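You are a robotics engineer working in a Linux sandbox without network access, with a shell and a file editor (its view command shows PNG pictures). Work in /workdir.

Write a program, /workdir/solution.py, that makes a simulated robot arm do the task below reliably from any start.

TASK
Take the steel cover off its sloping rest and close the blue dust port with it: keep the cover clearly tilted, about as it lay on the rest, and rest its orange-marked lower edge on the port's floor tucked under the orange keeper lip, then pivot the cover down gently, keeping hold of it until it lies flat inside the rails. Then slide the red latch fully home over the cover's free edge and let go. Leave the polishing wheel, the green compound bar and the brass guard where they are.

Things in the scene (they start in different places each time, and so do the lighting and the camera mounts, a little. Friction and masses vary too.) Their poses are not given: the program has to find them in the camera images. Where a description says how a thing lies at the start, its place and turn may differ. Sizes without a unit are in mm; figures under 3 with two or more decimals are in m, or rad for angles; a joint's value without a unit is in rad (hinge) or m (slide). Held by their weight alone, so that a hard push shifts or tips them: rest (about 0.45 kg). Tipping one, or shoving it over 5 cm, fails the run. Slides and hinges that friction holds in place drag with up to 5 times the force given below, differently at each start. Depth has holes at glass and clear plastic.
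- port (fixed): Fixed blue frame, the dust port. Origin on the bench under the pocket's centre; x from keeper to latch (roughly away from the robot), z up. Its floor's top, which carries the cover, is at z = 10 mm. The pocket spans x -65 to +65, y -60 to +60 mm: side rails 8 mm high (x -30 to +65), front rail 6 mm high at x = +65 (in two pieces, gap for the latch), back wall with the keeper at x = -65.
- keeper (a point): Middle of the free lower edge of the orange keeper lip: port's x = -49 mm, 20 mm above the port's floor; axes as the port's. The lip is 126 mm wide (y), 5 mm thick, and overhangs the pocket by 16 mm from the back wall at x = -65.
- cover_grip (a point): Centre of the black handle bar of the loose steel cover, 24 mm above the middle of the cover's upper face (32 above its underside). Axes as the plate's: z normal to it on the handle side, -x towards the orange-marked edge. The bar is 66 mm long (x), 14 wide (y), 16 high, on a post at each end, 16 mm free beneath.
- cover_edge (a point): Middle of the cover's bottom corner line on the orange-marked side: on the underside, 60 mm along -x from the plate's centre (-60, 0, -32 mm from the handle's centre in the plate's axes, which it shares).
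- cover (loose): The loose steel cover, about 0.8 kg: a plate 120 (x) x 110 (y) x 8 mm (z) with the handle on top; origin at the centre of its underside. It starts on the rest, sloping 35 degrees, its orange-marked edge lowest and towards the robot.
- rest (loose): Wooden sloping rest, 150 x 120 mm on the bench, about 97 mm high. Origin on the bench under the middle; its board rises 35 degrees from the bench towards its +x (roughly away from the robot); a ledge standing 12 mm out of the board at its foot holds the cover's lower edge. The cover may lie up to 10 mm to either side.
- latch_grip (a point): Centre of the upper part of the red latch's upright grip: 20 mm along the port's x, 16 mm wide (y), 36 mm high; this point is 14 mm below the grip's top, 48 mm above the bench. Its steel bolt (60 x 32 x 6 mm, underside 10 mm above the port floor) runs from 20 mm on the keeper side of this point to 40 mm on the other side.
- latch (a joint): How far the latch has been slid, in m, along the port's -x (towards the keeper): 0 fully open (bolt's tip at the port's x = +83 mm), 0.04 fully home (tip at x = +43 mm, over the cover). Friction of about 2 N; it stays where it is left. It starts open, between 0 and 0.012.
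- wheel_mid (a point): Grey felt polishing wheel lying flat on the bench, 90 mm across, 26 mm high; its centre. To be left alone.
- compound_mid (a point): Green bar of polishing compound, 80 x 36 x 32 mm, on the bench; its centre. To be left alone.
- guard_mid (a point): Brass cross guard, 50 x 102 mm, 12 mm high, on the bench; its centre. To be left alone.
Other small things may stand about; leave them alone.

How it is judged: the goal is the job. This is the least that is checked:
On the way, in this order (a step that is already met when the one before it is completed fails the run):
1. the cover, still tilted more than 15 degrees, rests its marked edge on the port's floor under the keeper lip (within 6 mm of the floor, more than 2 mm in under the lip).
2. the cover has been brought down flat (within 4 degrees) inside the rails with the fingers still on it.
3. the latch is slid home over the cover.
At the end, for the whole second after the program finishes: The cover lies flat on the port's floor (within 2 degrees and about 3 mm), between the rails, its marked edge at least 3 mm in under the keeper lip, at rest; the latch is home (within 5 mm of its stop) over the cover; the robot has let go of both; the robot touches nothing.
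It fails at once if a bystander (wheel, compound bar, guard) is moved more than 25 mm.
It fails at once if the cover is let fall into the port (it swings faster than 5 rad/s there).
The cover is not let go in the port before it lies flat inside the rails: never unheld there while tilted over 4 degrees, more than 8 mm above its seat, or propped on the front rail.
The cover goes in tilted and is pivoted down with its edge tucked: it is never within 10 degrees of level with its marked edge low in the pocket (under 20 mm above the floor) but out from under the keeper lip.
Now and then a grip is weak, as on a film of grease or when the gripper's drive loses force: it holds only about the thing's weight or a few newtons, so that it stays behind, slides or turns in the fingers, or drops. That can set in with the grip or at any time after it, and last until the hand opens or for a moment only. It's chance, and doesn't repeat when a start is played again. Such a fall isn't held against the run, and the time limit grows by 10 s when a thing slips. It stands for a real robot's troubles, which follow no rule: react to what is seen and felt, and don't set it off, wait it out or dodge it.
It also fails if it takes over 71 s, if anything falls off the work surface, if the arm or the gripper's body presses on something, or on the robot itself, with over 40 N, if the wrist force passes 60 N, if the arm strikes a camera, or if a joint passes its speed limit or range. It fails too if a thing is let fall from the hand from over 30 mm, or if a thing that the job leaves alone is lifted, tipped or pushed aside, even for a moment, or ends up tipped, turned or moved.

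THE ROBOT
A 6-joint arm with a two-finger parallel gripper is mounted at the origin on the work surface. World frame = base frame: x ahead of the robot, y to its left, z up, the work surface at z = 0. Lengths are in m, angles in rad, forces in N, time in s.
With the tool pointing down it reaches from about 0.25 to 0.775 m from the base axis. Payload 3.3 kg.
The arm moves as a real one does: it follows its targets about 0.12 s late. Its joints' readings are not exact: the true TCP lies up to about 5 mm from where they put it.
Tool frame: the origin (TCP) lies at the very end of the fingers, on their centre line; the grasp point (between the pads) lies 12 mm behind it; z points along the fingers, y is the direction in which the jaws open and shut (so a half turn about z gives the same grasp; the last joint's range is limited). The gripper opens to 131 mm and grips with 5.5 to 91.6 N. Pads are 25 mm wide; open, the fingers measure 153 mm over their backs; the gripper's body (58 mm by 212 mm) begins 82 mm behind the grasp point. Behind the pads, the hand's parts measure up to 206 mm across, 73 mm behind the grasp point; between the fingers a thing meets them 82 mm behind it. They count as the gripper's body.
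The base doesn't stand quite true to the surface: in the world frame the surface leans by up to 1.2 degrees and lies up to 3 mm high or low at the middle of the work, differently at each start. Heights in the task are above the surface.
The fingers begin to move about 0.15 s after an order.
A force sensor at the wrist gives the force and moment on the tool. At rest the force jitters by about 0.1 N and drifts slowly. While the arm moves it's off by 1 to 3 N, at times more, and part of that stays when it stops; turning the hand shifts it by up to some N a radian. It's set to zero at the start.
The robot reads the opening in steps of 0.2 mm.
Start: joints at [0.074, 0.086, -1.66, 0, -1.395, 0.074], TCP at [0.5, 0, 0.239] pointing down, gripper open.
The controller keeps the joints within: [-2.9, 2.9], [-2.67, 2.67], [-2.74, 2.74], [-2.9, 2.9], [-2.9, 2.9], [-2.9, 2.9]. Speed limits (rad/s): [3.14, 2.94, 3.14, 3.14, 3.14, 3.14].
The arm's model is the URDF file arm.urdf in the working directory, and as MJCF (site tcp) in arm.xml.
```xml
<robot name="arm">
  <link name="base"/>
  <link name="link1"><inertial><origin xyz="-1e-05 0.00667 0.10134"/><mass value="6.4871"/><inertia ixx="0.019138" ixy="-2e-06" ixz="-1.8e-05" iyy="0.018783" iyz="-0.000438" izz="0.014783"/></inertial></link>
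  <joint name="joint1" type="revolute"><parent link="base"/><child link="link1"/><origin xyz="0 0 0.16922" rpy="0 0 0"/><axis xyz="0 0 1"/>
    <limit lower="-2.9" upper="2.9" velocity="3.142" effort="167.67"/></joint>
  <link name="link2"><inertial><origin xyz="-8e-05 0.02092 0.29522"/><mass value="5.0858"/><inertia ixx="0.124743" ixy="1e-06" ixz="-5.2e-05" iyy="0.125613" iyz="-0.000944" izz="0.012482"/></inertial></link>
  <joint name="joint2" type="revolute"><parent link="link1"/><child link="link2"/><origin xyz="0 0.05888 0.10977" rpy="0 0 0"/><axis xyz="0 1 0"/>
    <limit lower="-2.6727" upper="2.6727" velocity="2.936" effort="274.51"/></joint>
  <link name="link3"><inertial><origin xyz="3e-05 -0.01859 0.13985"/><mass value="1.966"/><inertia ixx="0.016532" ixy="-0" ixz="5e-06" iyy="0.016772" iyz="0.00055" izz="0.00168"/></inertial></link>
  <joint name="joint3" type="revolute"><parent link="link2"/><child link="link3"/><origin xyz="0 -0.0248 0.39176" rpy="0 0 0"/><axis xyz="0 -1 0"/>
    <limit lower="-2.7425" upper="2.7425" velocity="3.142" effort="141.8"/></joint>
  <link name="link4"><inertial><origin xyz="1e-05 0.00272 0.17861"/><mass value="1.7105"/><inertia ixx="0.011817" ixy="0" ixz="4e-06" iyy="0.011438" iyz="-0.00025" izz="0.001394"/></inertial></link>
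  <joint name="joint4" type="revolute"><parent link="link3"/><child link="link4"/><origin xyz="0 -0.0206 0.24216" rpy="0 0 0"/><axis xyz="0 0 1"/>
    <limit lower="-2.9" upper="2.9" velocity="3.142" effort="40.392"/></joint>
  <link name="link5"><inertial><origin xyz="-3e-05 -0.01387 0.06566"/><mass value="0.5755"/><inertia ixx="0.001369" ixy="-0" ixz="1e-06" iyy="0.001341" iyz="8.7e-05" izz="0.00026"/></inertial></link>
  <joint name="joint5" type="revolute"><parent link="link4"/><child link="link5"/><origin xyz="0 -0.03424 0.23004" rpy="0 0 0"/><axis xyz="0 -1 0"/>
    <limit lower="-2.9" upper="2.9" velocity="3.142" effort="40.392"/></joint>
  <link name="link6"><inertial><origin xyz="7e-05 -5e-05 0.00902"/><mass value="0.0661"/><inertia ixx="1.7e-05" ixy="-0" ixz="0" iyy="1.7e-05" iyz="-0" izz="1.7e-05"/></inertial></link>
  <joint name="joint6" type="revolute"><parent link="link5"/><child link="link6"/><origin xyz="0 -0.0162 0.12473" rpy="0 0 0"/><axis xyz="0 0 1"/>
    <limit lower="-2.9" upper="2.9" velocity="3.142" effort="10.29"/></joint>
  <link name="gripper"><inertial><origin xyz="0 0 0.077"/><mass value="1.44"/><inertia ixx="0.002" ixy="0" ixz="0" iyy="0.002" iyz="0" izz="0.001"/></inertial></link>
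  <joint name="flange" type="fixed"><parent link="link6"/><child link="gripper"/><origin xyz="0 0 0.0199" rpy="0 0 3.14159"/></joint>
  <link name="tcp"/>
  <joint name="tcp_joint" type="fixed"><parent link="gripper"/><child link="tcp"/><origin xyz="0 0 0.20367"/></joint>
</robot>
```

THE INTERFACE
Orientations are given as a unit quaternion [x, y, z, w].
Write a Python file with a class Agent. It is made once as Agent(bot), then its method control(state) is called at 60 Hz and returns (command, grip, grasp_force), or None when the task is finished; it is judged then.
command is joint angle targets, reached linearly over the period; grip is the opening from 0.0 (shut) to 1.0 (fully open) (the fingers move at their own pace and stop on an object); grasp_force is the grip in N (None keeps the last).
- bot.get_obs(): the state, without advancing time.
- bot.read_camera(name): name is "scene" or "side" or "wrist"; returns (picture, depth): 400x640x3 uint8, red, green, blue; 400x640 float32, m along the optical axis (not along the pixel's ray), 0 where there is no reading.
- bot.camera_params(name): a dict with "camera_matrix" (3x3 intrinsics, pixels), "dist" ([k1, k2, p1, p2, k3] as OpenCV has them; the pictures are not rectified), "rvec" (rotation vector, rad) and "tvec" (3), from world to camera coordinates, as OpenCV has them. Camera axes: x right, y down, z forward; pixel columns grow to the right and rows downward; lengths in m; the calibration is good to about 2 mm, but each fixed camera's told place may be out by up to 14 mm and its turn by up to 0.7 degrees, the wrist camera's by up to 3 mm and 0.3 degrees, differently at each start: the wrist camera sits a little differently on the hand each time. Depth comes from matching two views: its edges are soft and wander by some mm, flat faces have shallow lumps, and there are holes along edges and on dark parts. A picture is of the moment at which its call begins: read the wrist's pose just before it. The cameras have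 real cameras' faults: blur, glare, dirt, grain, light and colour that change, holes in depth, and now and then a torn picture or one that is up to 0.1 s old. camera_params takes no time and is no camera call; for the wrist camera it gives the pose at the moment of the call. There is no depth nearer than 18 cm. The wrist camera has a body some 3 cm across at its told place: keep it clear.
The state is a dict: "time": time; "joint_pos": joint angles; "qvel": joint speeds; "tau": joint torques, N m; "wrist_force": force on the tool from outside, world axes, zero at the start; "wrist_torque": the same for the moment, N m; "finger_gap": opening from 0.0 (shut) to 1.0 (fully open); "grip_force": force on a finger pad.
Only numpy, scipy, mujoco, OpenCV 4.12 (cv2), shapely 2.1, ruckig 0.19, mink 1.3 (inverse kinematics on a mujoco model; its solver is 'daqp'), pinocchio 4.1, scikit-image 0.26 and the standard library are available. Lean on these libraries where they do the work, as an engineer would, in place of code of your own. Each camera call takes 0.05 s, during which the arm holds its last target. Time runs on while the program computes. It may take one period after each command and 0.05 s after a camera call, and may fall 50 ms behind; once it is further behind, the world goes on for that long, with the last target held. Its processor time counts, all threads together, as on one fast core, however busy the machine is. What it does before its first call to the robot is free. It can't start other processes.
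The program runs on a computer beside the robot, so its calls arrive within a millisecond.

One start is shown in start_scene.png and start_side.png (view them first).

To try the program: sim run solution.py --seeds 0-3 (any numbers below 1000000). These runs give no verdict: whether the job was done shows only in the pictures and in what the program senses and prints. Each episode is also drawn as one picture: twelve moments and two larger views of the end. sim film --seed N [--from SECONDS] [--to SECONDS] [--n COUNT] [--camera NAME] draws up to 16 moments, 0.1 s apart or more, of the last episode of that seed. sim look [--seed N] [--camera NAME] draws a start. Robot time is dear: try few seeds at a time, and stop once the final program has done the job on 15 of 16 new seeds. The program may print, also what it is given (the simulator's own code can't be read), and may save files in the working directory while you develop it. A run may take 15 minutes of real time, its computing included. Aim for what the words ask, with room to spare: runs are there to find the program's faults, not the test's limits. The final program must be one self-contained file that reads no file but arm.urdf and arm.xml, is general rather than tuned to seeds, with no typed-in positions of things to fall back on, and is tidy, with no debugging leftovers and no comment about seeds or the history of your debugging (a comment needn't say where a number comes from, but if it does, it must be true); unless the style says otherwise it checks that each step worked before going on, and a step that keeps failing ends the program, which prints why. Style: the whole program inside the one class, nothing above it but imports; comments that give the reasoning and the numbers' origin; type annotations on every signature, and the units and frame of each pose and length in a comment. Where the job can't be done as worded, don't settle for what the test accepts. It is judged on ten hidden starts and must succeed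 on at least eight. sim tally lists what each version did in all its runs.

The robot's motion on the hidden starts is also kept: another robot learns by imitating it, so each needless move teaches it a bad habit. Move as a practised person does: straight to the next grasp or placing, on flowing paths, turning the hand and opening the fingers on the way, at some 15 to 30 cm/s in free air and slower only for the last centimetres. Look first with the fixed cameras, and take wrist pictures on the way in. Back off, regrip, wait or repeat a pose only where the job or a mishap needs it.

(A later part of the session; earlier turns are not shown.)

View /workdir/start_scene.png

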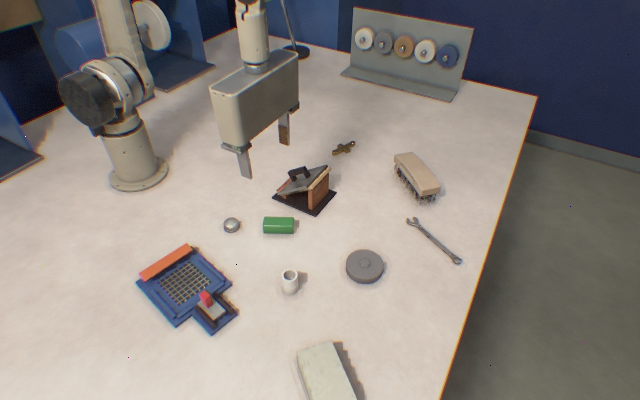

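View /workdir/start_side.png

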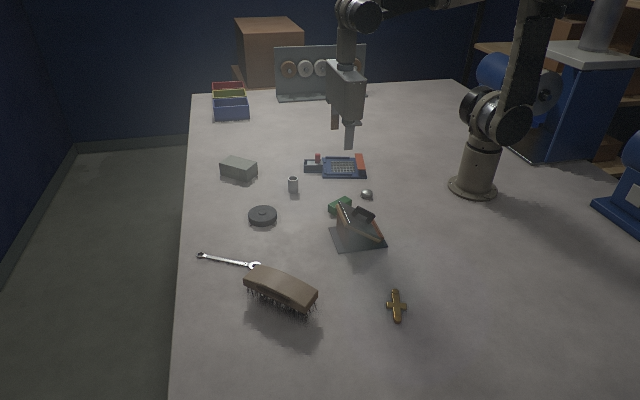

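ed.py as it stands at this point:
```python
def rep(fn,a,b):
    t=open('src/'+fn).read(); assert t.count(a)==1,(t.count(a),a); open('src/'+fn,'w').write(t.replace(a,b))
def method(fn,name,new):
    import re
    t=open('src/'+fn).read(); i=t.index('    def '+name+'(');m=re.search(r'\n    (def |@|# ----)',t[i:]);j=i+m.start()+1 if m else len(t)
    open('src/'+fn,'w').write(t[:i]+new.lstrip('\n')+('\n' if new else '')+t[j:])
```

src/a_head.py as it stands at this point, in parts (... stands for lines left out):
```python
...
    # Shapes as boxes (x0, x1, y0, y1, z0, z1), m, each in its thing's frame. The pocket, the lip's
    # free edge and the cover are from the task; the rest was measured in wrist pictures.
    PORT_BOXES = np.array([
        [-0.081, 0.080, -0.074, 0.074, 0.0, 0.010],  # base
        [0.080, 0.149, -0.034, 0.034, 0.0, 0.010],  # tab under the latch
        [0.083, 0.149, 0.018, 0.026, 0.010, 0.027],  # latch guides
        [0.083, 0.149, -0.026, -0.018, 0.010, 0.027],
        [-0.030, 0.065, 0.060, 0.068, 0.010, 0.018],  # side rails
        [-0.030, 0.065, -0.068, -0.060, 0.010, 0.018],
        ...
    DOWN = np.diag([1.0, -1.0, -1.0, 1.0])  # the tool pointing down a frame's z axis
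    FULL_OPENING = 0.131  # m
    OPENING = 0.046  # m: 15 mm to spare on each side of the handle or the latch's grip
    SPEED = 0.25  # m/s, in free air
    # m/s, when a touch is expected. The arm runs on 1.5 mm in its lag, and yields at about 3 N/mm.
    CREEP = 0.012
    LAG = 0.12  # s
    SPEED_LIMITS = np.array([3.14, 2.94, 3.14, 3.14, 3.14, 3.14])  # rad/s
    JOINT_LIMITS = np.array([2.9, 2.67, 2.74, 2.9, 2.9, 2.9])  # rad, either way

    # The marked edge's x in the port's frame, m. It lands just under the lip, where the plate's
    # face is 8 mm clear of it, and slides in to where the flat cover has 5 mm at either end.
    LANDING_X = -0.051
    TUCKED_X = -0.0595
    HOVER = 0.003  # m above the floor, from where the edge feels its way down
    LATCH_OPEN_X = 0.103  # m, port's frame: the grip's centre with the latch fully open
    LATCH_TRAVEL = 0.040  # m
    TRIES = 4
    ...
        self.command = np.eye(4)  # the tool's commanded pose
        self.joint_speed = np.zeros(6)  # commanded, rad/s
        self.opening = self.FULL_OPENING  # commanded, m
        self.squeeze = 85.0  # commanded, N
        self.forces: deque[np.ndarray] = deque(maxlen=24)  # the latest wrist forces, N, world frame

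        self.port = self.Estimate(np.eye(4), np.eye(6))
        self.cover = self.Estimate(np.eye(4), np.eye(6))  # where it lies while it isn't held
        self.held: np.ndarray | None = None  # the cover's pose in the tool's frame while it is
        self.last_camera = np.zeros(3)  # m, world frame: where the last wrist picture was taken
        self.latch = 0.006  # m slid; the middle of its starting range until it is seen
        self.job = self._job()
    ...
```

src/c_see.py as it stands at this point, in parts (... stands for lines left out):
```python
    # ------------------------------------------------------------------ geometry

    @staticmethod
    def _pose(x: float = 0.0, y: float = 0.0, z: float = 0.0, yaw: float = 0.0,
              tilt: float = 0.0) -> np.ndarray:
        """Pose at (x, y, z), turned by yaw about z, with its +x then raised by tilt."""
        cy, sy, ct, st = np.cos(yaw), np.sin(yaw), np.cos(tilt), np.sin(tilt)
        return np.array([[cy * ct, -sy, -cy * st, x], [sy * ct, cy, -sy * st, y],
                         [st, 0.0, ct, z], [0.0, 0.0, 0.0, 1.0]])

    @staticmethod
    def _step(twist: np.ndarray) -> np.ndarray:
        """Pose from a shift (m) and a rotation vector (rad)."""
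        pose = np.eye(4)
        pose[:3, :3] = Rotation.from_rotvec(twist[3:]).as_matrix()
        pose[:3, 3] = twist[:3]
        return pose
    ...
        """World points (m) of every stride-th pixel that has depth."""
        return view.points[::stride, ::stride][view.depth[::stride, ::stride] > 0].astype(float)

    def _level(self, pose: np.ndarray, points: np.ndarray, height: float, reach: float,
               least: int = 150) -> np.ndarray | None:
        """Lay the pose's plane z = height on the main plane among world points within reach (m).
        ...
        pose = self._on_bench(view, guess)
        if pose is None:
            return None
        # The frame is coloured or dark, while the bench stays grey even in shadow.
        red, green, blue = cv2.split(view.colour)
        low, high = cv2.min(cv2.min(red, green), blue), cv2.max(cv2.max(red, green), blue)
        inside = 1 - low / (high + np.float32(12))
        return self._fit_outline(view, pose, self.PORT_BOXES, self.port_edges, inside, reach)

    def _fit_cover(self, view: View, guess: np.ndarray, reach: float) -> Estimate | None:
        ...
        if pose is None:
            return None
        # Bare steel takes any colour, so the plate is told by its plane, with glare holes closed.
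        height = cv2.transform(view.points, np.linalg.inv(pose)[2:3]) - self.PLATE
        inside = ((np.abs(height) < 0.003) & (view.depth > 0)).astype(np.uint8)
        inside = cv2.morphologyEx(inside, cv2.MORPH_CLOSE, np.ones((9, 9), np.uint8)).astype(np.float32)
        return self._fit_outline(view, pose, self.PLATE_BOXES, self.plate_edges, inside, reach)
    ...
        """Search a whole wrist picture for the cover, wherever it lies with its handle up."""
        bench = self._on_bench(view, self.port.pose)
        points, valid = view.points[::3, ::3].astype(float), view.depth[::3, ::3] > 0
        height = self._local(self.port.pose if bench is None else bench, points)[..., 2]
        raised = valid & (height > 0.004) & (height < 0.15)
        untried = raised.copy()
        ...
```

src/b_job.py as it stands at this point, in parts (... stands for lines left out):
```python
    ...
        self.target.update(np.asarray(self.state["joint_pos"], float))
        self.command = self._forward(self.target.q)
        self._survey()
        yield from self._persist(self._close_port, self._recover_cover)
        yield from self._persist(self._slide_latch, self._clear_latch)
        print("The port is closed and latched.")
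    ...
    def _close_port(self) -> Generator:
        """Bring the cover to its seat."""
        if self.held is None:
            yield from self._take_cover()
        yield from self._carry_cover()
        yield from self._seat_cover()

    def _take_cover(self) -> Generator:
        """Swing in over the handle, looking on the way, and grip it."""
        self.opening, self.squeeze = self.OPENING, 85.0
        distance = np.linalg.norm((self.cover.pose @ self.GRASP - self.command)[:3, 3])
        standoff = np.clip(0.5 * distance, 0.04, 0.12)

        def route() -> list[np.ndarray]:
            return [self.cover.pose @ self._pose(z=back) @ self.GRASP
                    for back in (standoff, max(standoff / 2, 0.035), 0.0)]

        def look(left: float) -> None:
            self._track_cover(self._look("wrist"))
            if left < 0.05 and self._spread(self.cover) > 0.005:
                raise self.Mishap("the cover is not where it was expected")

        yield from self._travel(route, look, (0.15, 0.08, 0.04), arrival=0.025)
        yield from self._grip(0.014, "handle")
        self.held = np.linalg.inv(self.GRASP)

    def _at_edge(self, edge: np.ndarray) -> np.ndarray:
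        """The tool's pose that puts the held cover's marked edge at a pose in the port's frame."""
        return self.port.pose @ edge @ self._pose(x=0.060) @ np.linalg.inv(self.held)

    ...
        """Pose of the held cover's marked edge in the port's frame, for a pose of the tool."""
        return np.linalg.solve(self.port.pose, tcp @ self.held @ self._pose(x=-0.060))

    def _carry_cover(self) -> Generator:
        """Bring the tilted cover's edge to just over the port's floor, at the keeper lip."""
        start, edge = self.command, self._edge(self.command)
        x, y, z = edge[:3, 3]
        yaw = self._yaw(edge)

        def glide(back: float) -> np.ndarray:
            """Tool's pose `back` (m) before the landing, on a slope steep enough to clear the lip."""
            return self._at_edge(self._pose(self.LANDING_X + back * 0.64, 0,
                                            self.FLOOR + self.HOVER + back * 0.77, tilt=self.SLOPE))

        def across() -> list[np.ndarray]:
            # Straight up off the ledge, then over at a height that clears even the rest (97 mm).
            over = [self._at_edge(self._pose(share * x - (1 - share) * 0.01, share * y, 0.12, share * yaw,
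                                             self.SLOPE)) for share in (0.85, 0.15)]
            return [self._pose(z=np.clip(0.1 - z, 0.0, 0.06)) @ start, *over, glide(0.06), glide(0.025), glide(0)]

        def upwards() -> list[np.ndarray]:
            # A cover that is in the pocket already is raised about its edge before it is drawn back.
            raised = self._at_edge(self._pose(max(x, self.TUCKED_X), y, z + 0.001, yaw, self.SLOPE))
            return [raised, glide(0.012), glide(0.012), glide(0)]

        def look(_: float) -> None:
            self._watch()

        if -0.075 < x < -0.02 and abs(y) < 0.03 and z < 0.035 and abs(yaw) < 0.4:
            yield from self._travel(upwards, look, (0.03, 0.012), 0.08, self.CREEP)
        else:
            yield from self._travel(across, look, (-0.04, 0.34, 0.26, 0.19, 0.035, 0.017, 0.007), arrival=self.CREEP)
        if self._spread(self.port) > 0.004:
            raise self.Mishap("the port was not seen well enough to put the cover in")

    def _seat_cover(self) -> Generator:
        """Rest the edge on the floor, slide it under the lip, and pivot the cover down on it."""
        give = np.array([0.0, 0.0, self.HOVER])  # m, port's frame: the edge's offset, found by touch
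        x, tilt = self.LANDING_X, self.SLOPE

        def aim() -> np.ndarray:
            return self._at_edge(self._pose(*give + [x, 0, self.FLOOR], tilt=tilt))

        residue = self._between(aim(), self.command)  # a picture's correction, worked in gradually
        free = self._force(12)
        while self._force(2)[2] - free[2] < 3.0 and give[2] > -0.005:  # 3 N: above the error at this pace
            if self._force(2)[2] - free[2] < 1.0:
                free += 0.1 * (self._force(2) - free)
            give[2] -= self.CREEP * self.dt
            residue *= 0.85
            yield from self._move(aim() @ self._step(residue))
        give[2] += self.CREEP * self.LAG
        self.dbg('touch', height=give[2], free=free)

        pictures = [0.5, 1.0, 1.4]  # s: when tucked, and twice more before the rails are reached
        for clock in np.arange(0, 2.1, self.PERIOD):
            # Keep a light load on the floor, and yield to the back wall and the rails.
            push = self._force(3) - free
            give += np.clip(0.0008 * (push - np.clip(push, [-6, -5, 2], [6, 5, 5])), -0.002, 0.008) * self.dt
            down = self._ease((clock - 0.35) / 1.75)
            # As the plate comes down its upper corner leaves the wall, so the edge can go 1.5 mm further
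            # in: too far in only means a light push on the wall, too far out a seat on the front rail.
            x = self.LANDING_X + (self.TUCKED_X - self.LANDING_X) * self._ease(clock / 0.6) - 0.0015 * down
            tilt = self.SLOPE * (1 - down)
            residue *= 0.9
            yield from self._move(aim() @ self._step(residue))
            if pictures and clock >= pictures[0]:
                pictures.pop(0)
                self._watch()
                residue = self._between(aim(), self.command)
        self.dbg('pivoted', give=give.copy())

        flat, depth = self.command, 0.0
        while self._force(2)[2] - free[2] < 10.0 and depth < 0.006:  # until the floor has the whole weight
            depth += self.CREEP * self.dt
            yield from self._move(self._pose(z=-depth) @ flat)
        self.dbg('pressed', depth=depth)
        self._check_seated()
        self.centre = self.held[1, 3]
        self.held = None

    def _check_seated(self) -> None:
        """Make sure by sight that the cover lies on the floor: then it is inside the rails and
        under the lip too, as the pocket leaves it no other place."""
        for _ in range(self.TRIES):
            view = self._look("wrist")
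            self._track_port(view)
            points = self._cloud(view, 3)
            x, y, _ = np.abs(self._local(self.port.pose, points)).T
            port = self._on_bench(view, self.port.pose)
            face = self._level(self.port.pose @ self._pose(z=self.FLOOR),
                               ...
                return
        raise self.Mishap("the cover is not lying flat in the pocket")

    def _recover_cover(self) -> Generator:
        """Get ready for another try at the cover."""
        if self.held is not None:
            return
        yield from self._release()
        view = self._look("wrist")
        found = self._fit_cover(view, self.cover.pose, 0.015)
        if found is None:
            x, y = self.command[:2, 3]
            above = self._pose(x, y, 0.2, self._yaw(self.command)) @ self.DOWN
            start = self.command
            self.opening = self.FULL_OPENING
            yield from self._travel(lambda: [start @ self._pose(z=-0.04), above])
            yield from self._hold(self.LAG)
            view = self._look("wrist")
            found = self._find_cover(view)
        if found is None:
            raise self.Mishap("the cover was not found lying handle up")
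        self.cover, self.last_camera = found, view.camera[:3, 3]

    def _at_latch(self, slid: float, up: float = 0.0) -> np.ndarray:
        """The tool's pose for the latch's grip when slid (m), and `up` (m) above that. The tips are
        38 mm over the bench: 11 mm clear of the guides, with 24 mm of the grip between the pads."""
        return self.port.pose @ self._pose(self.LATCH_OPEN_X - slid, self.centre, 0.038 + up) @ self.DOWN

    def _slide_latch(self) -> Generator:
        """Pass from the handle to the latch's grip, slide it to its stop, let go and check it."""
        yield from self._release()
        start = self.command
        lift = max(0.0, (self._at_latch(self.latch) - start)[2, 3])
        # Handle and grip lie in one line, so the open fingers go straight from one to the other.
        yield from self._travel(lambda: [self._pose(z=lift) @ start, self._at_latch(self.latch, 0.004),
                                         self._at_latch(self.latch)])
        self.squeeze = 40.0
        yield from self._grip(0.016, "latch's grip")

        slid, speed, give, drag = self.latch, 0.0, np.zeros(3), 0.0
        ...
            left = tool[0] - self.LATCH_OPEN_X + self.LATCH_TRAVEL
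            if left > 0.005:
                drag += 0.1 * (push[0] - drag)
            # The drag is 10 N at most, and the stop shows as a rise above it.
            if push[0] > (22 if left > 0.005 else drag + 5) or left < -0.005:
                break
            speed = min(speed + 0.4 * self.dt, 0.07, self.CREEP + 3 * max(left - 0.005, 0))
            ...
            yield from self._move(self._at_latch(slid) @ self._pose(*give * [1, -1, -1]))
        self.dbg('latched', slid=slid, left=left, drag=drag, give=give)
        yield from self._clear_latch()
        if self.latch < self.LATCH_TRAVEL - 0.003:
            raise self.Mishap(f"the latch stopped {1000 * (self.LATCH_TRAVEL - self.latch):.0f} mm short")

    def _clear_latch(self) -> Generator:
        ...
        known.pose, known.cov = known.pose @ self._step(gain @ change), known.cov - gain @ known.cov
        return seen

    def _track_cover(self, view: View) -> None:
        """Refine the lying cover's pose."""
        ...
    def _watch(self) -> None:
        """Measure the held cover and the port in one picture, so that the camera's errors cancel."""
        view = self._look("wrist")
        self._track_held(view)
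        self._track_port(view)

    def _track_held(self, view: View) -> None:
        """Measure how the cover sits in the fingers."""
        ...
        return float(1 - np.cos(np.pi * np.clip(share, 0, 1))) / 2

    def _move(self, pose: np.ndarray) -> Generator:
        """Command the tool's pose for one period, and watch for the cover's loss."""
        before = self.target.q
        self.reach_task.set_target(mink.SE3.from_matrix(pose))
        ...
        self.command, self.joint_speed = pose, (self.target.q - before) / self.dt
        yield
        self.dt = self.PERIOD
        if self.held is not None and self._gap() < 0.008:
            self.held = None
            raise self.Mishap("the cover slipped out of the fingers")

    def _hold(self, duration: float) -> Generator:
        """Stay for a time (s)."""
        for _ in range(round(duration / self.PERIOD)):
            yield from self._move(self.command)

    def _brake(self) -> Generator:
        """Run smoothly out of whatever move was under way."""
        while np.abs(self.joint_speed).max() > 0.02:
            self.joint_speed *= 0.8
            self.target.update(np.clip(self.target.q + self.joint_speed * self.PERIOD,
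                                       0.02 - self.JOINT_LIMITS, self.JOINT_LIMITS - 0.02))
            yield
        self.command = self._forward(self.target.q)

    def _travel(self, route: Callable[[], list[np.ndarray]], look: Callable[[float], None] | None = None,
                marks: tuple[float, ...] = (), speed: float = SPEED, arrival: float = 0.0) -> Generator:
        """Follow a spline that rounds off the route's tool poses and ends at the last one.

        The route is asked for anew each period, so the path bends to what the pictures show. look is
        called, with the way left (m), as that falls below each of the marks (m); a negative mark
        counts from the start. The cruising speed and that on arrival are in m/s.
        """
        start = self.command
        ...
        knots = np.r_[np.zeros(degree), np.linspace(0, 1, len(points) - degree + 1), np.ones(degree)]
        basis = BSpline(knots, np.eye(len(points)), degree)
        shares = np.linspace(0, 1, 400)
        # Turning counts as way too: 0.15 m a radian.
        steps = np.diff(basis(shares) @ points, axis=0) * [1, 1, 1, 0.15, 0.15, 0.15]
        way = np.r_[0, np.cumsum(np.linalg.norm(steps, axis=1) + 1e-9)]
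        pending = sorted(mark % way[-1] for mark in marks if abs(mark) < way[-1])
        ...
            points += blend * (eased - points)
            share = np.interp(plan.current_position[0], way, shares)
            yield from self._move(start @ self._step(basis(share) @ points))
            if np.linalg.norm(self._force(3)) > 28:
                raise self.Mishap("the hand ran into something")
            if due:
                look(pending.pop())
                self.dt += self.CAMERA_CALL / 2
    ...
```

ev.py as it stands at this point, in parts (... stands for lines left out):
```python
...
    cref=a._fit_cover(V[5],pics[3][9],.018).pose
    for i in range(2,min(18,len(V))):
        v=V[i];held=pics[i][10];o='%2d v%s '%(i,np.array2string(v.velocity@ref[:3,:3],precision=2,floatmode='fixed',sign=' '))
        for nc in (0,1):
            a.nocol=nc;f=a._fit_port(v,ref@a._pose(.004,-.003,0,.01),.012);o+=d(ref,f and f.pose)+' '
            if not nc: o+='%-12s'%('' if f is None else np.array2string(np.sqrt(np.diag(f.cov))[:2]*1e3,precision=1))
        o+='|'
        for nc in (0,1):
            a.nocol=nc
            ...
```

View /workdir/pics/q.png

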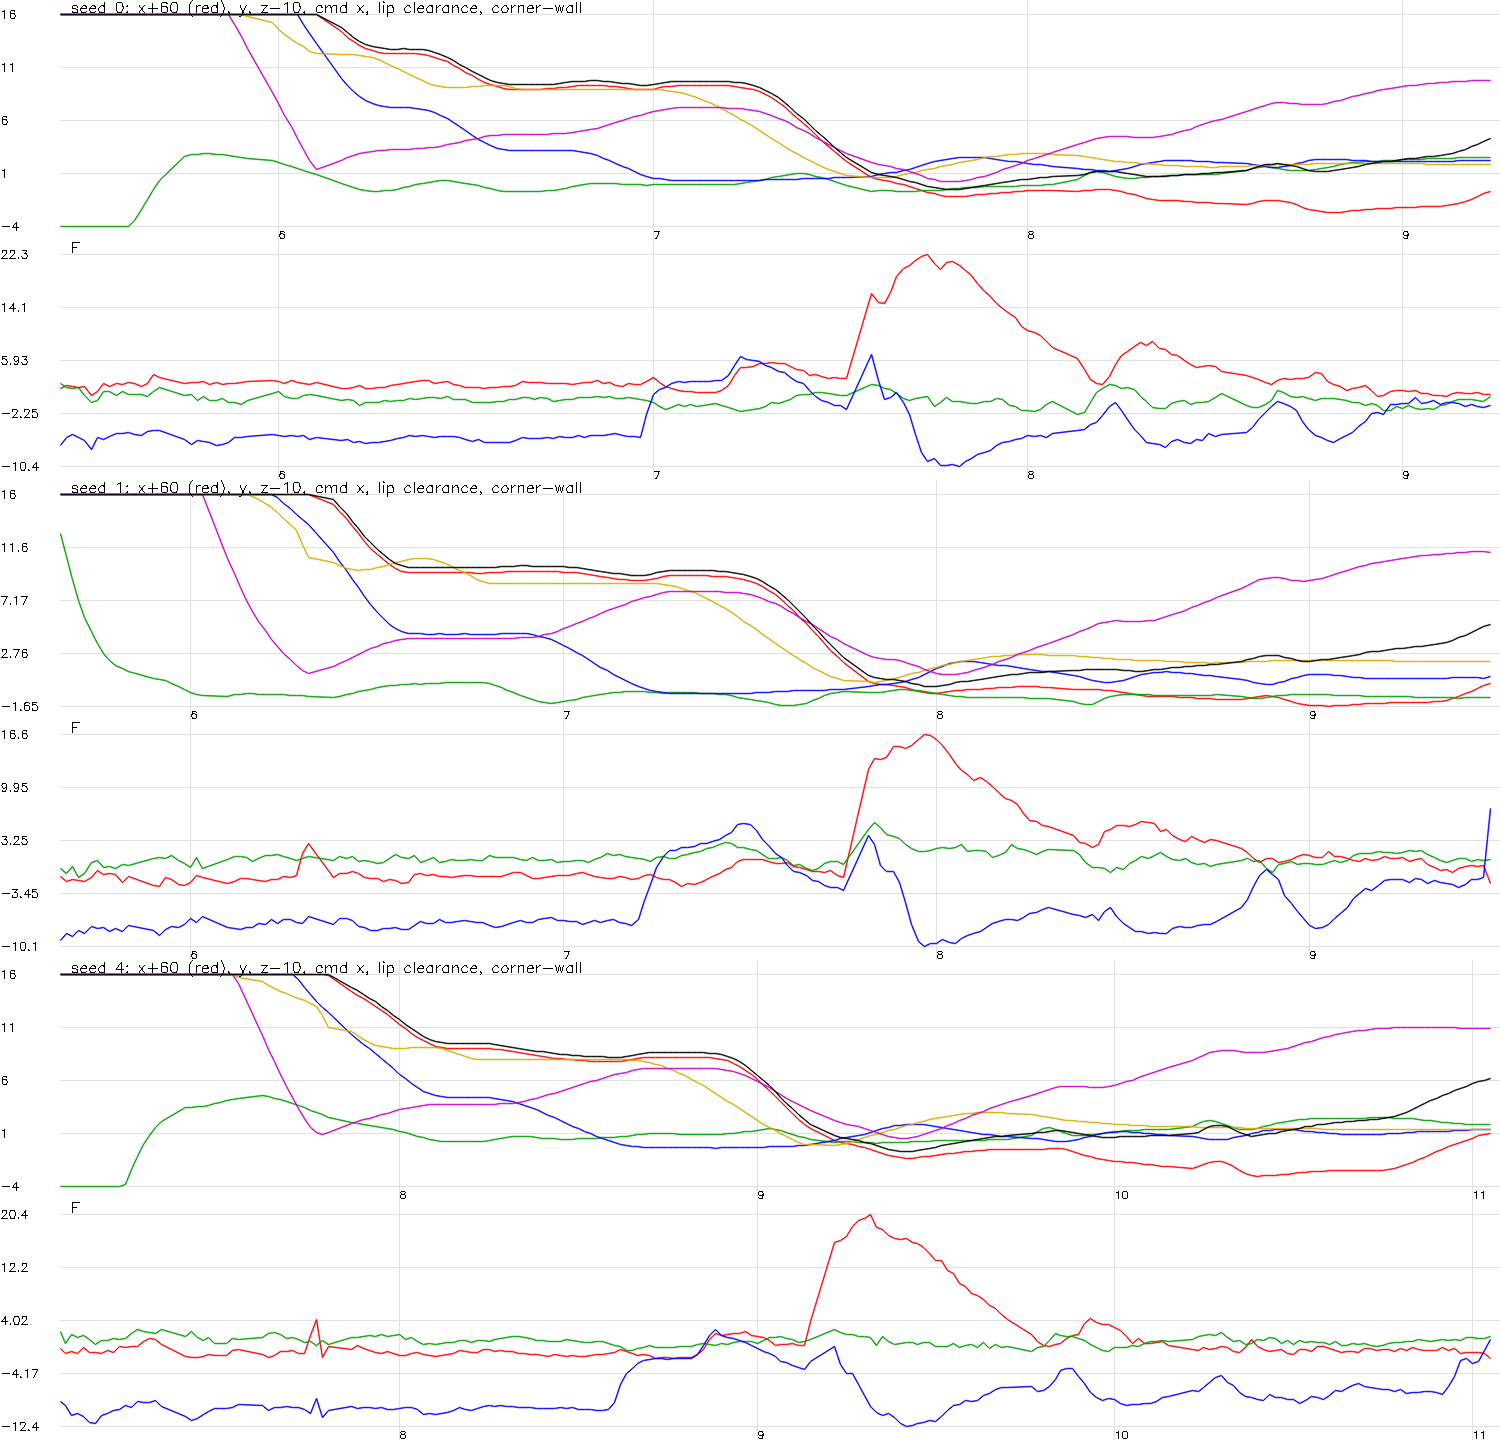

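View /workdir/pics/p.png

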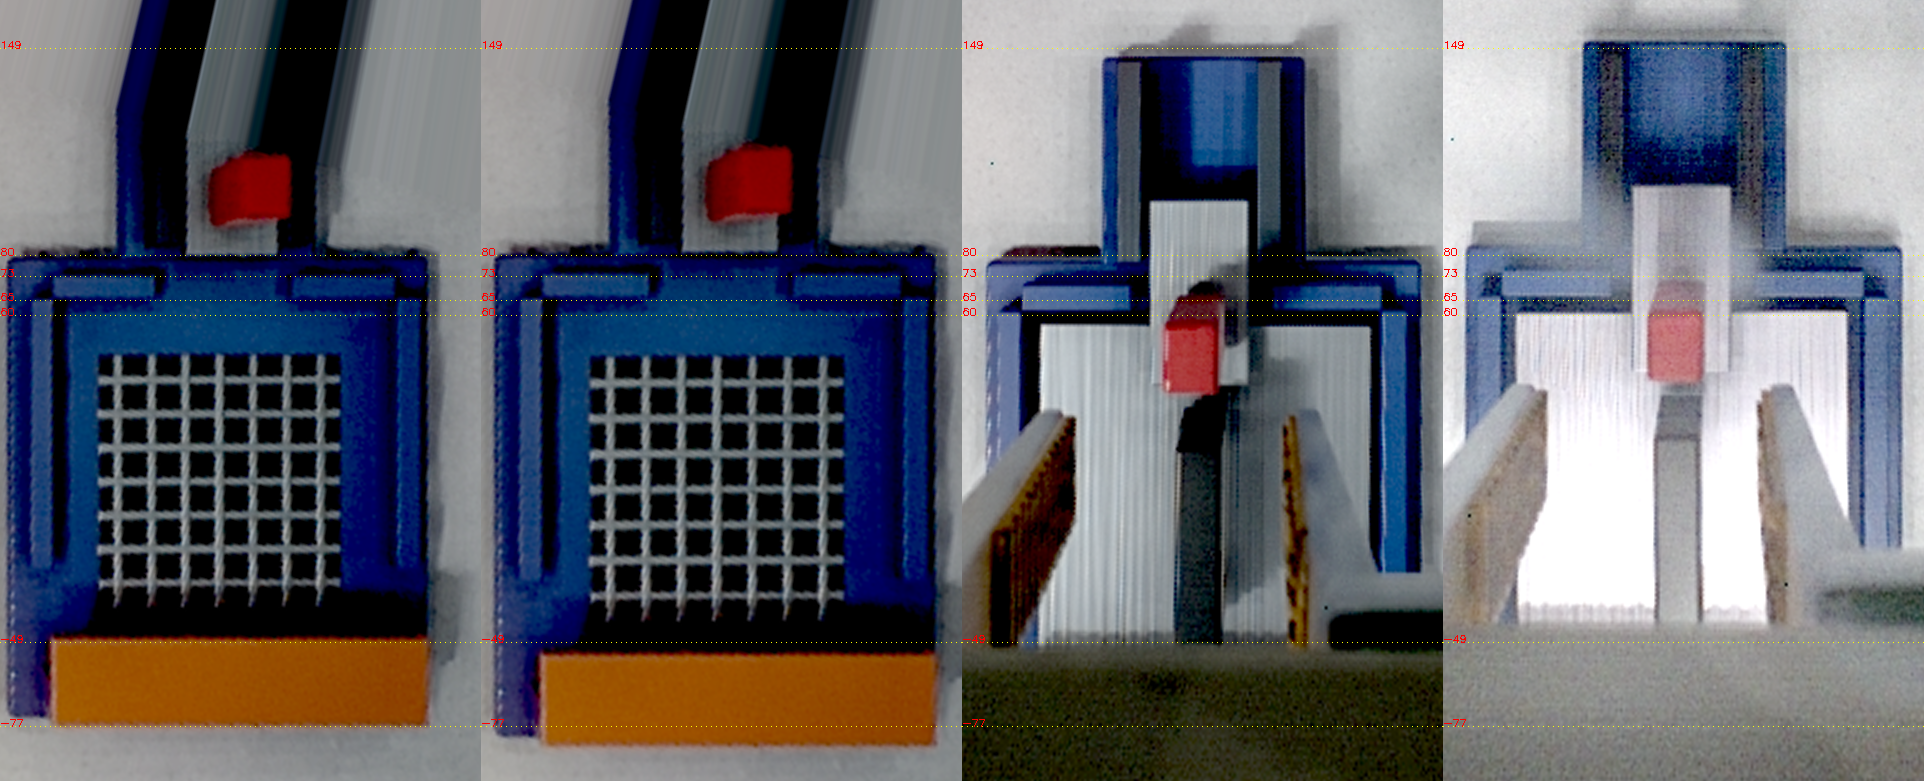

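```bash
cd /workdir; cat > e4.py <<'E'
from ed import *
t=open('src/a_head.py').read()
t=t.replace('[-0.081, 0.080,','[-0.080, 0.079,').replace('[0.080, 0.149,','[0.079, 0.148,').replace('[0.083, 0.149,','[0.082, 0.148,')
i=t.index("    # The marked edge's x in");j=t.index('    LATCH_OPEN_X')
t=t[:i]+'''    # The marked edge's x in the port's frame, m. It lands in front of the lip (-49 mm) and slides in
    # until the tilted plate's upper corner is 3 mm from the back wall. As the plate comes down that
    # corner leaves the wall, and the edge moves on to where the cover has 5 mm at either end.
    LANDING_X, TUCKED_X, SEATED_X = -0.047, -0.057, -0.060
    HOVER = 0.002  # m above the floor, from where the edge feels its way down
'''+t[j:]
t=t.replace('TRIES = 4','TRIES = 5')
t=t.replace('''        self.last_camera =''','''        self.just_lifted = False  # whether the held cover is still close over where it lay
        self.centre = 0.0  # m along the tool's y: where the wrist camera has the fingers' middle
        self.last_camera =''')
open('src/a_head.py','w').write(t)
rep('c_see.py','''        # The frame is coloured or dark, while the bench stays grey even in shadow.
''','''        # The frame is coloured or dark and the bench is grey; a deep shadow is dark too, but not raised.
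''')
rep('c_see.py','''        inside = 1 - low / (high + np.float32(12))
''','''        raised = np.where(view.depth > 0, np.clip(self._heights(view, pose) / 0.003, 0, 1), 1)
        inside = (1 - low / (high + np.float32(12))) * cv2.blur(raised, (3, 3))
''')
rep('c_see.py','''        height = cv2.transform(view.points, np.linalg.inv(pose)[2:3]) - self.PLATE
        inside = ((np.abs(height) < 0.003)''','''        inside = ((np.abs(self._heights(view, pose) - self.PLATE) < 0.003)''')
rep('c_see.py','''    def _level(''','''    @staticmethod
    def _heights(view: View, pose: np.ndarray) -> np.ndarray:
        """Each pixel's z (m) in the pose's frame."""
        return cv2.transform(view.points, np.linalg.inv(pose)[2:3])

    def _level(''')
rep('c_see.py','''height = self._local(self.port.pose if bench is None else bench, points)[..., 2]''','''height = self._heights(view, self.port.pose if bench is None else bench)[::3, ::3]''')
method('b_job.py','_take_cover','''
    def _take_cover(self) -> Generator:
        """Swing in over the handle, looking on the way, and grip it."""
        self.opening, self.squeeze = self.OPENING, self.COVER_GRIP
        offset = self._between(self.cover.pose @ self.GRASP, self.command)
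        distance = np.linalg.norm(offset[:3])
        # Come in along the plate's normal, unless the fingers are astride the bar's line already.
        standoff = np.clip(distance / 2, 0.04, 0.12)
        astride = distance < 0.06 and abs(offset[1]) < 0.008 and abs(offset[5]) < 0.2
        backs = [0.0] if astride else [standoff, max(standoff / 2, 0.035), 0.0]

        def look(left: float) -> None:
            self._fuse(self.cover, self._look("wrist"), self._fit_cover)
            if left < 0.05 and self._spread(self.cover) > 0.006:
                raise self.Mishap("the cover is not where it was expected")

        yield from self._travel(lambda: [self.cover.pose @ self._pose(z=back) @ self.GRASP for back in backs],
                                look, () if astride else (0.15, 0.08, 0.04), arrival=0.025)
        yield from self._grip(0.014, "handle")
        self.held = np.linalg.inv(self.GRASP)
''')
method('b_job.py','_track_cover','')
rep('a_head.py','    SPEED = 0.25','    COVER_GRIP, LATCH_GRIP = 85.0, 40.0  # N: the cover must not turn when its edge touches down\n    SPEED = 0.25')
rep('a_head.py','self.squeeze = 85.0','self.squeeze = self.COVER_GRIP')
rep('b_job.py','self.squeeze = 40.0','self.squeeze = self.LATCH_GRIP')
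method('b_job.py','_carry_cover','''
    def _carry_cover(self) -> Generator:
        """Bring the tilted cover's edge to just over the port's floor, at the keeper lip."""
        start, edge = self.command, self._edge(self.command)
        x, y, z = edge[:3, 3]
        yaw = self._yaw(edge)

        def glide(back: float) -> np.ndarray:
            """The tool's pose `back` (m) before the landing. At 40 degrees the plate goes in nearly
            along its own plane, and passes the lip with 8 mm to spare."""
            return self._at_edge(self._pose(self.LANDING_X + back * 0.77, 0,
                                            self.FLOOR + self.HOVER + back * 0.64, tilt=self.SLOPE))

        def across() -> list[np.ndarray]:
            # Straight up off the ledge, then over at a height that clears even the rest (97 mm).
            over = [self._at_edge(self._pose(share * x, share * y, 0.12, share * yaw, self.SLOPE))
                    for share in (0.85, 0.15)]
            return [self._pose(z=np.clip(0.1 - z, 0.0, 0.06)) @ start, *over, glide(0.06), glide(0.025), glide(0)]

        def look(_: float) -> None:
            if self._watch() and self.just_lifted:
                raise self.Mishap("the cover is slipping in the fingers")

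        if -0.075 < x < -0.02 and abs(y) < 0.05 and z < 0.03 and abs(yaw) < 0.6:
            # After a mishap in the pocket: tilt the cover up about its edge before drawing it back.
            swing = self._between(edge, self._pose(max(x, self.TUCKED_X), y, z + 0.001, yaw, self.SLOPE))
            for share in np.linspace(0, 1, 10 + int(130 * np.linalg.norm(swing[3:]))):
                yield from self._move(self._at_edge(edge @ self._step(swing * self._ease(share))))
            self._watch()
            yield from self._travel(lambda: [glide(0.012), glide(0.012), glide(0)], look, (0.01, 0.005),
                                    arrival=self.CREEP)
        else:
            # Pictures: on lifting; while the port shows beside the plate; and when over it.
            self.just_lifted = True
            yield from self._travel(across, look, (-0.035, 0.34, 0.26, 0.19, 0.04, 0.02, 0.008), arrival=self.CREEP)
        self.just_lifted = False
        if self._spread(self.port) > 0.005:
            raise self.Mishap("the port was not seen well enough to put the cover in")
''')
method('b_job.py','_seat_cover','''
    def _seat_cover(self) -> Generator:
        """Rest the edge on the floor, slide it under the lip, and pivot the cover down on it."""
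        give = np.array([0.0, 0.0, self.HOVER])  # m, port's frame: the edge's offset, found by touch
        x, tilt = self.LANDING_X, self.SLOPE

        def aim() -> np.ndarray:
            return self._at_edge(self._pose(*give + [x, 0, self.FLOOR], tilt=tilt))

        def follow() -> Generator:
            """Move to the aim, working in a picture's correction (the residue) at 3 cm/s at most."""
            size = np.linalg.norm(residue * self.TURN_AS_WAY) + 1e-9
            residue[:] *= 1 - min(0.12, 0.03 * self.PERIOD / size)
            yield from self._move(aim() @ self._step(residue))

        # The floor is 3 N, above the sensor's error at this pace. A weak grip lets the cover turn
        # instead, so the descent also ends 4 mm past where the floor was seen.
        residue = self._between(aim(), self.command)
        free = self._force(12)
        while self._force(2)[2] - free[2] < 3.0 and give[2] > -0.004:
            if self._force(2)[2] - free[2] < 1.0:
                free += 0.1 * (self._force(2) - free)
            give[2] -= self.CREEP * self.PERIOD
            yield from follow()
        give[2] += self.CREEP * self.LAG
        self.dbg('touch', height=give[2], free=free)

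        # The slide takes 0.6 s; the pivot starts as it ends and peaks at about 0.55 rad/s.
        slope, pictures = self.SLOPE, [0.55, 1.1, 1.5]  # s: when tucked, then twice before the rails
        for clock in np.arange(0, 2.2, self.PERIOD):
            # Keep 2 to 5 N on the floor, and yield to the back wall and the rails.
            push = self._force(3) - free
            give += np.clip(0.0008 * (push - np.clip(push, [-6, -5, 2], [6, 5, 5])), -0.002, 0.008) * self.PERIOD
            down = self._ease((clock - 0.45) / 1.75)
            x = (self.LANDING_X + (self.TUCKED_X - self.LANDING_X) * self._ease(clock / 0.6)
                 + (self.SEATED_X - self.TUCKED_X) * down ** 2)
            tilt = slope * (1 - down)
            yield from follow()
            if pictures and clock >= pictures[0]:
                pictures.pop(0)
                if self._watch():  # it has turned in the fingers: go on from the tilt it has now
                    tilt = max(np.arcsin(self._edge(self.command)[2, 0]), 0.0)
                    slope = tilt / (1 - down)
                residue[:] = self._between(aim(), self.command)
        self.dbg('pivoted', give=give.copy())

        bottom = give[2] - 0.006
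        while self._force(2)[2] - free[2] < 9.0 and give[2] > bottom:  # until the floor has the weight
            give[2] -= self.CREEP * self.PERIOD
            yield from follow()
        self.dbg('pressed', depth=bottom+.006-give[2])
        self._check_seated()
        self.centre = float(np.clip(self._apply(self.held, np.array([0.017, 0, 0.032]))[1], -0.004, 0.004))
''')
method('b_job.py','_recover_cover','''
    def _recover_cover(self) -> Generator:
        """Get ready for another try: put back a cover that has just begun to slip, or find a lost one."""
        put_back, self.just_lifted = self.just_lifted, False
        if self.held is not None:
            self._watch()
            if not put_back:
                return
            # 2 mm up the slope, so that the edge comes down clear of the rest's ledge.
            back = self.cover.pose @ self._pose(x=0.002) @ np.linalg.inv(self.held)
            drop = max(0.0, (self.command - back)[2, 3])
            yield from self._travel(lambda: [self._pose(z=drop / 2) @ back, back], arrival=self.CREEP)
        yield from self._release()

        view = self._look("wrist")
        found = self._fit_cover(view, self.cover.pose, 0.015)
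        # The bare board would fit too, but 8 mm lower.
        if found is None or abs(self._between(self.cover.pose, found.pose)[2]) > 0.004:
            found = self._find_cover(view)
        # Failing that, look straight down: first on this spot, then from higher on the whole way.
        between = (self.cover.pose + self.port.pose)[:2, 3] / 2
        for x, y, z in ((*self.command[:2, 3], 0.19), (*between, 0.30)):
            if found is None:
                start, self.opening = self.command, self.FULL_OPENING
                above = self._pose(x, y, z, self._yaw(start)) @ self.DOWN
                rise = self._pose(z=np.clip(z - start[2, 3], 0, 0.08))
                yield from self._travel(lambda: [rise @ start, above])
                yield from self._hold(self.LAG)
                view = self._look("wrist")
                found = self._find_cover(view)
        self.dbg('found', pose=None if found is None else self._between(self.port.pose, found.pose), pic=len(self.pics)-1)
        if found is None:
            raise self.Mishap("the cover was not found lying handle up")
        self.cover, self.last_camera = found, view.camera[:3, 3]
''')
method('b_job.py','_watch','''
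    def _watch(self) -> bool:
        """Measure the held cover and the port in one picture, so that the camera's errors cancel.

        True if the cover has shifted in the fingers.
        """
        view, before = self._look("wrist"), self.held
        self._track_port(view)
        # A slipping cover slides down and turns about the grasp point, so such guesses are tried too.
        for sag, turn in ((0, 0), (0.012, 0), (0, -0.2), (0, 0.2), (0.01, -0.4), (0.01, 0.4), (0.01, -0.6), (0.01, 0.6)):
            guess = (self._pose(z=-sag) @ view.tcp @ self._pose(z=-0.012, tilt=turn) @ self._pose(z=0.012)) @ before
            seen = self._fit_cover(view, guess, 0.012)
            if seen is None or self._spread(seen) > 0.003:
                continue
            held = np.linalg.solve(view.tcp, seen.pose)
            # The bar is between the pads, so a fit that has it elsewhere has caught on a rail.
            if abs(self._apply(held, np.array([0.017, 0, 0.032]))[1]) < 0.005:
                self.held = held
                self.dbg('held', slip=self._between(np.eye(4), self.GRASP @ self.held))
                break
        shift = self._between(before, self.held)
        return bool(np.linalg.norm(shift[:3]) > 0.006 or np.linalg.norm(shift[3:]) > np.radians(3))
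''')
method('b_job.py','_track_held','')
rep('b_job.py','''        if self.held is not None and self._gap() < 0.008:
            self.held = None
            raise self.Mishap("the cover slipped out of the fingers")
''','''        if np.linalg.norm(self._force(2)) > 30:  # half the wrist's limit, and more than any step needs
            raise self.Mishap("the hand ran into something")
        if self.held is not None and self._gap() < 0.008:
            self.held = None
            raise self.Mishap("the cover slipped out of the fingers")
        self.just_lifted &= bool(np.linalg.norm((self.cover.pose @ self.GRASP - pose)[:3, 3]) < 0.07)
        if self.just_lifted and self.state["grip_force"] < self.squeeze / 2:
            raise self.Mishap("the grip on the cover has gone weak")
''')
rep('b_job.py','''            if np.linalg.norm(self._force(3)) > 28:
                raise self.Mishap("the hand ran into something")
''','')
rep('b_job.py',"and watch for the cover's loss.","and feel for a knock or a failing grip.")
method('b_job.py','_brake','''
    def _brake(self) -> Generator:
        """Run smoothly out of whatever move was under way; if the hand is pressing, give way at once."""
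        for tick in range(30):
            pressing = np.linalg.norm(self._force(2)) > 22
            if pressing:
                self.joint_speed[:] = 0
                self.target.update(np.asarray(self.state["joint_pos"], float))
            elif np.abs(self.joint_speed).max() < 0.02 and tick * self.PERIOD > self.LAG:
                break
            self.joint_speed *= 0.8
            self.target.update(np.clip(self.target.q + self.joint_speed * self.PERIOD,
                                       0.03 - self.JOINT_LIMITS, self.JOINT_LIMITS - 0.03))
            yield
        self.command, self.dt = self._forward(self.target.q), self.PERIOD
''')
rep('b_job.py','''        # Turning counts as way too: 0.15 m a radian.
        steps = np.diff(basis(shares) @ points, axis=0) * [1, 1, 1, 0.15, 0.15, 0.15]''','''        steps = np.diff(basis(shares) @ points, axis=0) * self.TURN_AS_WAY''')
rep('a_head.py','    LAG = 0.12','    TURN_AS_WAY = np.array([1, 1, 1, 0.15, 0.15, 0.15])  # a radian counts as 0.15 m of way\n    LAG = 0.12')
rep('b_job.py','''            # The drag is 10 N at most, and the stop shows as a rise above it.
            if push[0] > (22 if left > 0.005 else drag + 5) or left < -0.005:''','''            # The drag is about 10 N at most, and the stop shows as a rise above it.
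            if push[0] > (22 if left > 0.005 else drag + 5) or left < -0.005 or self._gap() < 0.008:''')
rep('b_job.py','self.LATCH_TRAVEL - 0.003:\n            raise','self.LATCH_TRAVEL - 0.0035:\n            raise')
E
python e4.py; sed -i "s/for nc in (0,1):/for nc in (0,):/" ev.py; python ev.py 0,1,6,4 | cut -c1-90
```

```text
seed 0
 2 v[ 0.00  0.00  0.00]  -0.1  3.8  0.4-0.0 [0.5 0.3]   |  0.3 -0.1  0.0 0.6 
 3 v[ 0.06 -0.22 -0.06]   0.3  5.8  0.4-0.5 [0.8 0.5]   | -0.5  0.1 -0.5 0.4 
 4 v[ 0.08 -0.17 -0.14]   0.2  6.5  0.6 0.0 [1.2 1.4]   | -0.5 -0.0 -0.3-0.1 
 5 v[ 0.08 -0.03 -0.12] none                            |  0.0 -0.0 -0.0-0.0 
 6 v[ 0.00  0.03  0.18] none                            | -0.1 -1.3  0.6 0.1 
 7 v[-0.04  0.24  0.02]  -1.1  3.7  0.0 0.6 [0.9 1. ]   | -0.2 -1.4  0.6 0.3 
 8 v[-0.03  0.20 -0.00]  -0.2  1.6 -0.7 0.7 [1.1 1.3]   | -0.3 -1.1  0.5 0.2 
 9 v[-0.02  0.23 -0.01]   0.0  0.7 -1.1 0.7 [2.2 2. ]   | -0.5 -1.0  0.6 0.1 
10 v[-0.07  0.04 -0.11]  -0.1 -0.7 -0.5 0.4 [1.3 1.4]   | -0.4 -1.2  0.6 0.0 
11 v[-0.04 -0.00 -0.05]  -0.0 -0.4 -0.4 0.2 [1.2 0.9]   | -0.4 -0.9  0.6-0.0 
12 v[-0.04 -0.01 -0.06]  -0.1 -0.5 -0.4 0.2 [1.1 0.8]   | -0.5 -1.0  0.5 0.2 
13 v[-0.02 -0.01 -0.00]   0.1 -0.3 -0.3 0.1 [0.6 0.6]   | -0.4 -1.1  0.6 0.4 
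14 v[ 0.02  0.00 -0.03]  -0.0 -0.0  0.0 0.0 [0.6 0.6]   |  0.3 -1.0  0.3-0.0 
15 v[ 0.02  0.01 -0.04]   0.3  0.7  0.8-0.1 [0.6 0.5]   | -0.1 -1.2  0.4 0.5 
16 v[ 0.01 -0.00  0.00]  -0.1  1.1  1.8-0.2 [0.6 0.6]   | -0.6 -1.0  0.6 0.1 
17 v[-0.00 -0.00  0.00]  -0.7  1.6  1.4-0.0 [0.7 0.6]   |
seed 1
 2 v[ 0.00 -0.00  0.00]  -0.8  0.2 -0.0 0.0 [0.5 0.3]   |none                
 3 v[ 0.14  0.17 -0.08]   2.4 -2.5  0.2 0.5 [0.7 0.4]   | -0.6 -0.4  0.1 0.6 
 4 v[ 0.15  0.11 -0.13]   3.1 -3.4  0.5 0.8 [0.8 0.8]   | -0.1 -0.2 -0.1 0.7 
 5 v[ 0.10  0.01 -0.12]   3.3 -4.3  0.8 1.1 [0.7 1.6]   |  0.0 -0.0 -0.0-0.0 
 6 v[ 0.00 -0.02  0.19] none                            |  0.9  1.6 -1.0-0.1 
 7 v[-0.10 -0.22  0.03]   0.8 -1.1  0.2-0.3 [0.7 1. ]   |  0.9  1.7 -1.0-0.0 
 8 v[-0.09 -0.21  0.00]   1.1  0.4 -0.2-0.6 [0.5 0.7]   |  0.8  1.6 -1.0 0.1 
 9 v[-0.08 -0.16 -0.03]   0.9  0.5 -0.3-0.5 [1.1 1.1]   |  0.6  1.5 -1.0 0.4 
10 v[-0.07 -0.01 -0.10]  -0.3 -0.1 -0.2-0.0 [1.1 1.2]   |  0.5  1.5 -1.0 0.2 
11 v[-0.06 -0.00 -0.07]  -0.4  0.0 -0.1-0.0 [1.1 0.9]   |  0.4  1.7 -1.0-0.1 
12 v[-0.01 -0.00 -0.02]  -0.0  0.0 -0.2-0.0 [1.1 0.8]   |  0.5  1.9 -1.1-0.2 
13 v[-0.03  0.01 -0.00]  -0.2  0.1 -0.2 0.0 [0.6 0.6]   |  0.2  1.9 -1.0 0.3 
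14 v[ 0.02 -0.00 -0.03]   0.0  0.0 -0.0-0.0 [0.6 0.5]   |  0.5  1.5 -1.1 0.7 
15 v[ 0.02  0.00 -0.04]   0.6 -0.0  0.4-0.1 [0.6 0.5]   |  0.3  1.6 -1.1 0.5 
16 v[ 0.01 -0.00  0.00]   0.6 -0.3  1.0-0.1 [0.7 0.5]   |  0.1 -9.8 -0.9 0.5 
17 v[-0.00  0.00  0.00]   2.0 -0.3  1.1-0.0 [0.8 0.6]   |
seed 6
 2 v[-0.00 -0.00 -0.00]   0.3  3.7 -0.1 0.1 [0.5 0.3]   |  2.2 -0.4 -0.1-0.4 
 3 v[ 0.01 -0.22 -0.09]   1.1  5.9 -0.0-0.7 [0.9 0.5]   | -0.4 -0.4 -0.5-0.2 
 4 v[ 0.04 -0.18 -0.14] none                            |  0.1 -0.3 -0.3-0.3 
 5 v[ 0.05 -0.02 -0.15] none                            | -0.0  0.0  0.0 0.0 
 6 v[ 0.01  0.03  0.18] none                            |  1.1 -1.3  1.1 0.3 
 7 v[ 0.01  0.25  0.02]  -0.8  3.9 -0.7 0.4 [0.9 0.9]   |  1.4 -1.1  1.1 0.1 
 8 v[ 0.00  0.25  0.01]  -0.4  1.5 -1.2 0.7 [0.8 1.4]   |  1.3 -1.2  1.0 0.0 
 9 v[-0.00  0.25 -0.04]   0.0 -0.1 -1.2 0.9 [1.2 1.1]   |  1.3 -1.2  1.1-0.0 
10 v[-0.07  0.04 -0.12]  -0.5 -0.6 -0.4 0.3 [1.2 1.5]   |  1.2 -1.0  1.0-0.3 
11 v[-0.04 -0.00 -0.05]  -0.5 -0.3 -0.4 0.1 [1.2 1. ]   |  1.1 -0.9  1.0-0.1 
12 v[-0.01 -0.00 -0.02]  -0.1 -0.2 -0.4 0.0 [1.1 0.8]   |  0.9 -0.9  1.0-0.3 
13 v[-0.02 -0.01 -0.00]  -0.4 -0.2 -0.3-0.0 [0.6 0.6]   |  1.3 -1.0  1.1 0.2 
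14 v[ 0.02  0.00 -0.03]  -0.0  0.0 -0.0-0.0 [0.6 0.6]   |  1.7 -1.2  0.8-0.1 
15 v[ 0.02  0.00 -0.04]   0.7  0.6  0.6-0.1 [0.6 0.5]   |  1.3 -1.2  0.7-0.4 
16 v[ 0.01 -0.00 -0.00]   1.1  1.2  1.3-0.2 [0.6 0.5]   |  1.3 11.3  0.7-0.2 
17 v[-0.00 -0.00 -0.00]   0.1  1.3  1.1 0.0 [0.7 0.6]   |
seed 4
 2 v[-0.00  0.00 -0.00]  -3.3  1.3 -1.0 0.6 [0.5 0.3]   |  2.1  1.6  0.2 0.9 
 3 v[-0.01 -0.21 -0.10]  -0.5  2.3 -1.3-0.1 [0.7 0.4]   | -0.4 -0.5 -0.3 0.1 
 4 v[ 0.05 -0.17 -0.12]   0.4  3.3 -1.1 0.1 [0.9 0.4]   |  0.4 -0.3 -0.4 0.3 
 5 v[ 0.08 -0.04 -0.13] none                            | -0.0 -0.1 -0.0 0.1 
 6 v[ 0.01  0.03  0.17] none                            |  0.0 -0.4-17.5-1.0 
 7 v[-0.00 -0.00 -0.00]  -0.1  2.6 -0.7 0.6 [1.  0.7]   |
 8 v[-0.02 -0.01 -0.02]  -0.3  2.6 -0.6 0.6 [1.  0.7]   |
 9 v[-0.06 -0.07 -0.13]  -0.4  3.2 -0.5 0.2 [1.5 1.3]   |
10 v[ 0.01  0.03  0.17] none                            |  0.5 -0.3 -0.2-0.4 
11 v[ 0.04  0.25  0.09]  -1.2  1.2 -0.8 1.4 [1.  0.9]   |  0.4  0.1 -0.1-0.5 
12 v[ 0.01  0.25 -0.01]  -0.3 -0.5 -1.0 1.1 [0.8 1.2]   |  0.7 -0.1 -0.2-0.4 
13 v[ 0.02  0.26 -0.01]  -0.1 -1.5 -1.0 1.0 [1.2 1.2]   |  0.8 -0.3 -0.2-0.1 
14 v[-0.06  0.03 -0.12]  -0.0 -0.0  0.0 0.0 [1.1 2.1]   |  0.7 -0.4 -0.2 0.1 
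15 v[-0.04  0.00 -0.05]   0.0 -1.9 -0.0 0.7 [1.1 1. ]   |  0.7 -0.1 -0.1-0.1 
16 v[-0.02 -0.01 -0.03]  -1.4 -2.0 -0.1 0.5 [1.1 0.9]   |  0.6  0.0 -0.2-0.2 
17 v[-0.02 -0.01  0.00]   0.4 -1.8 -0.1 0.6 [0.6 0.6]   |  0.5  0.1 -0.1-0.5
```

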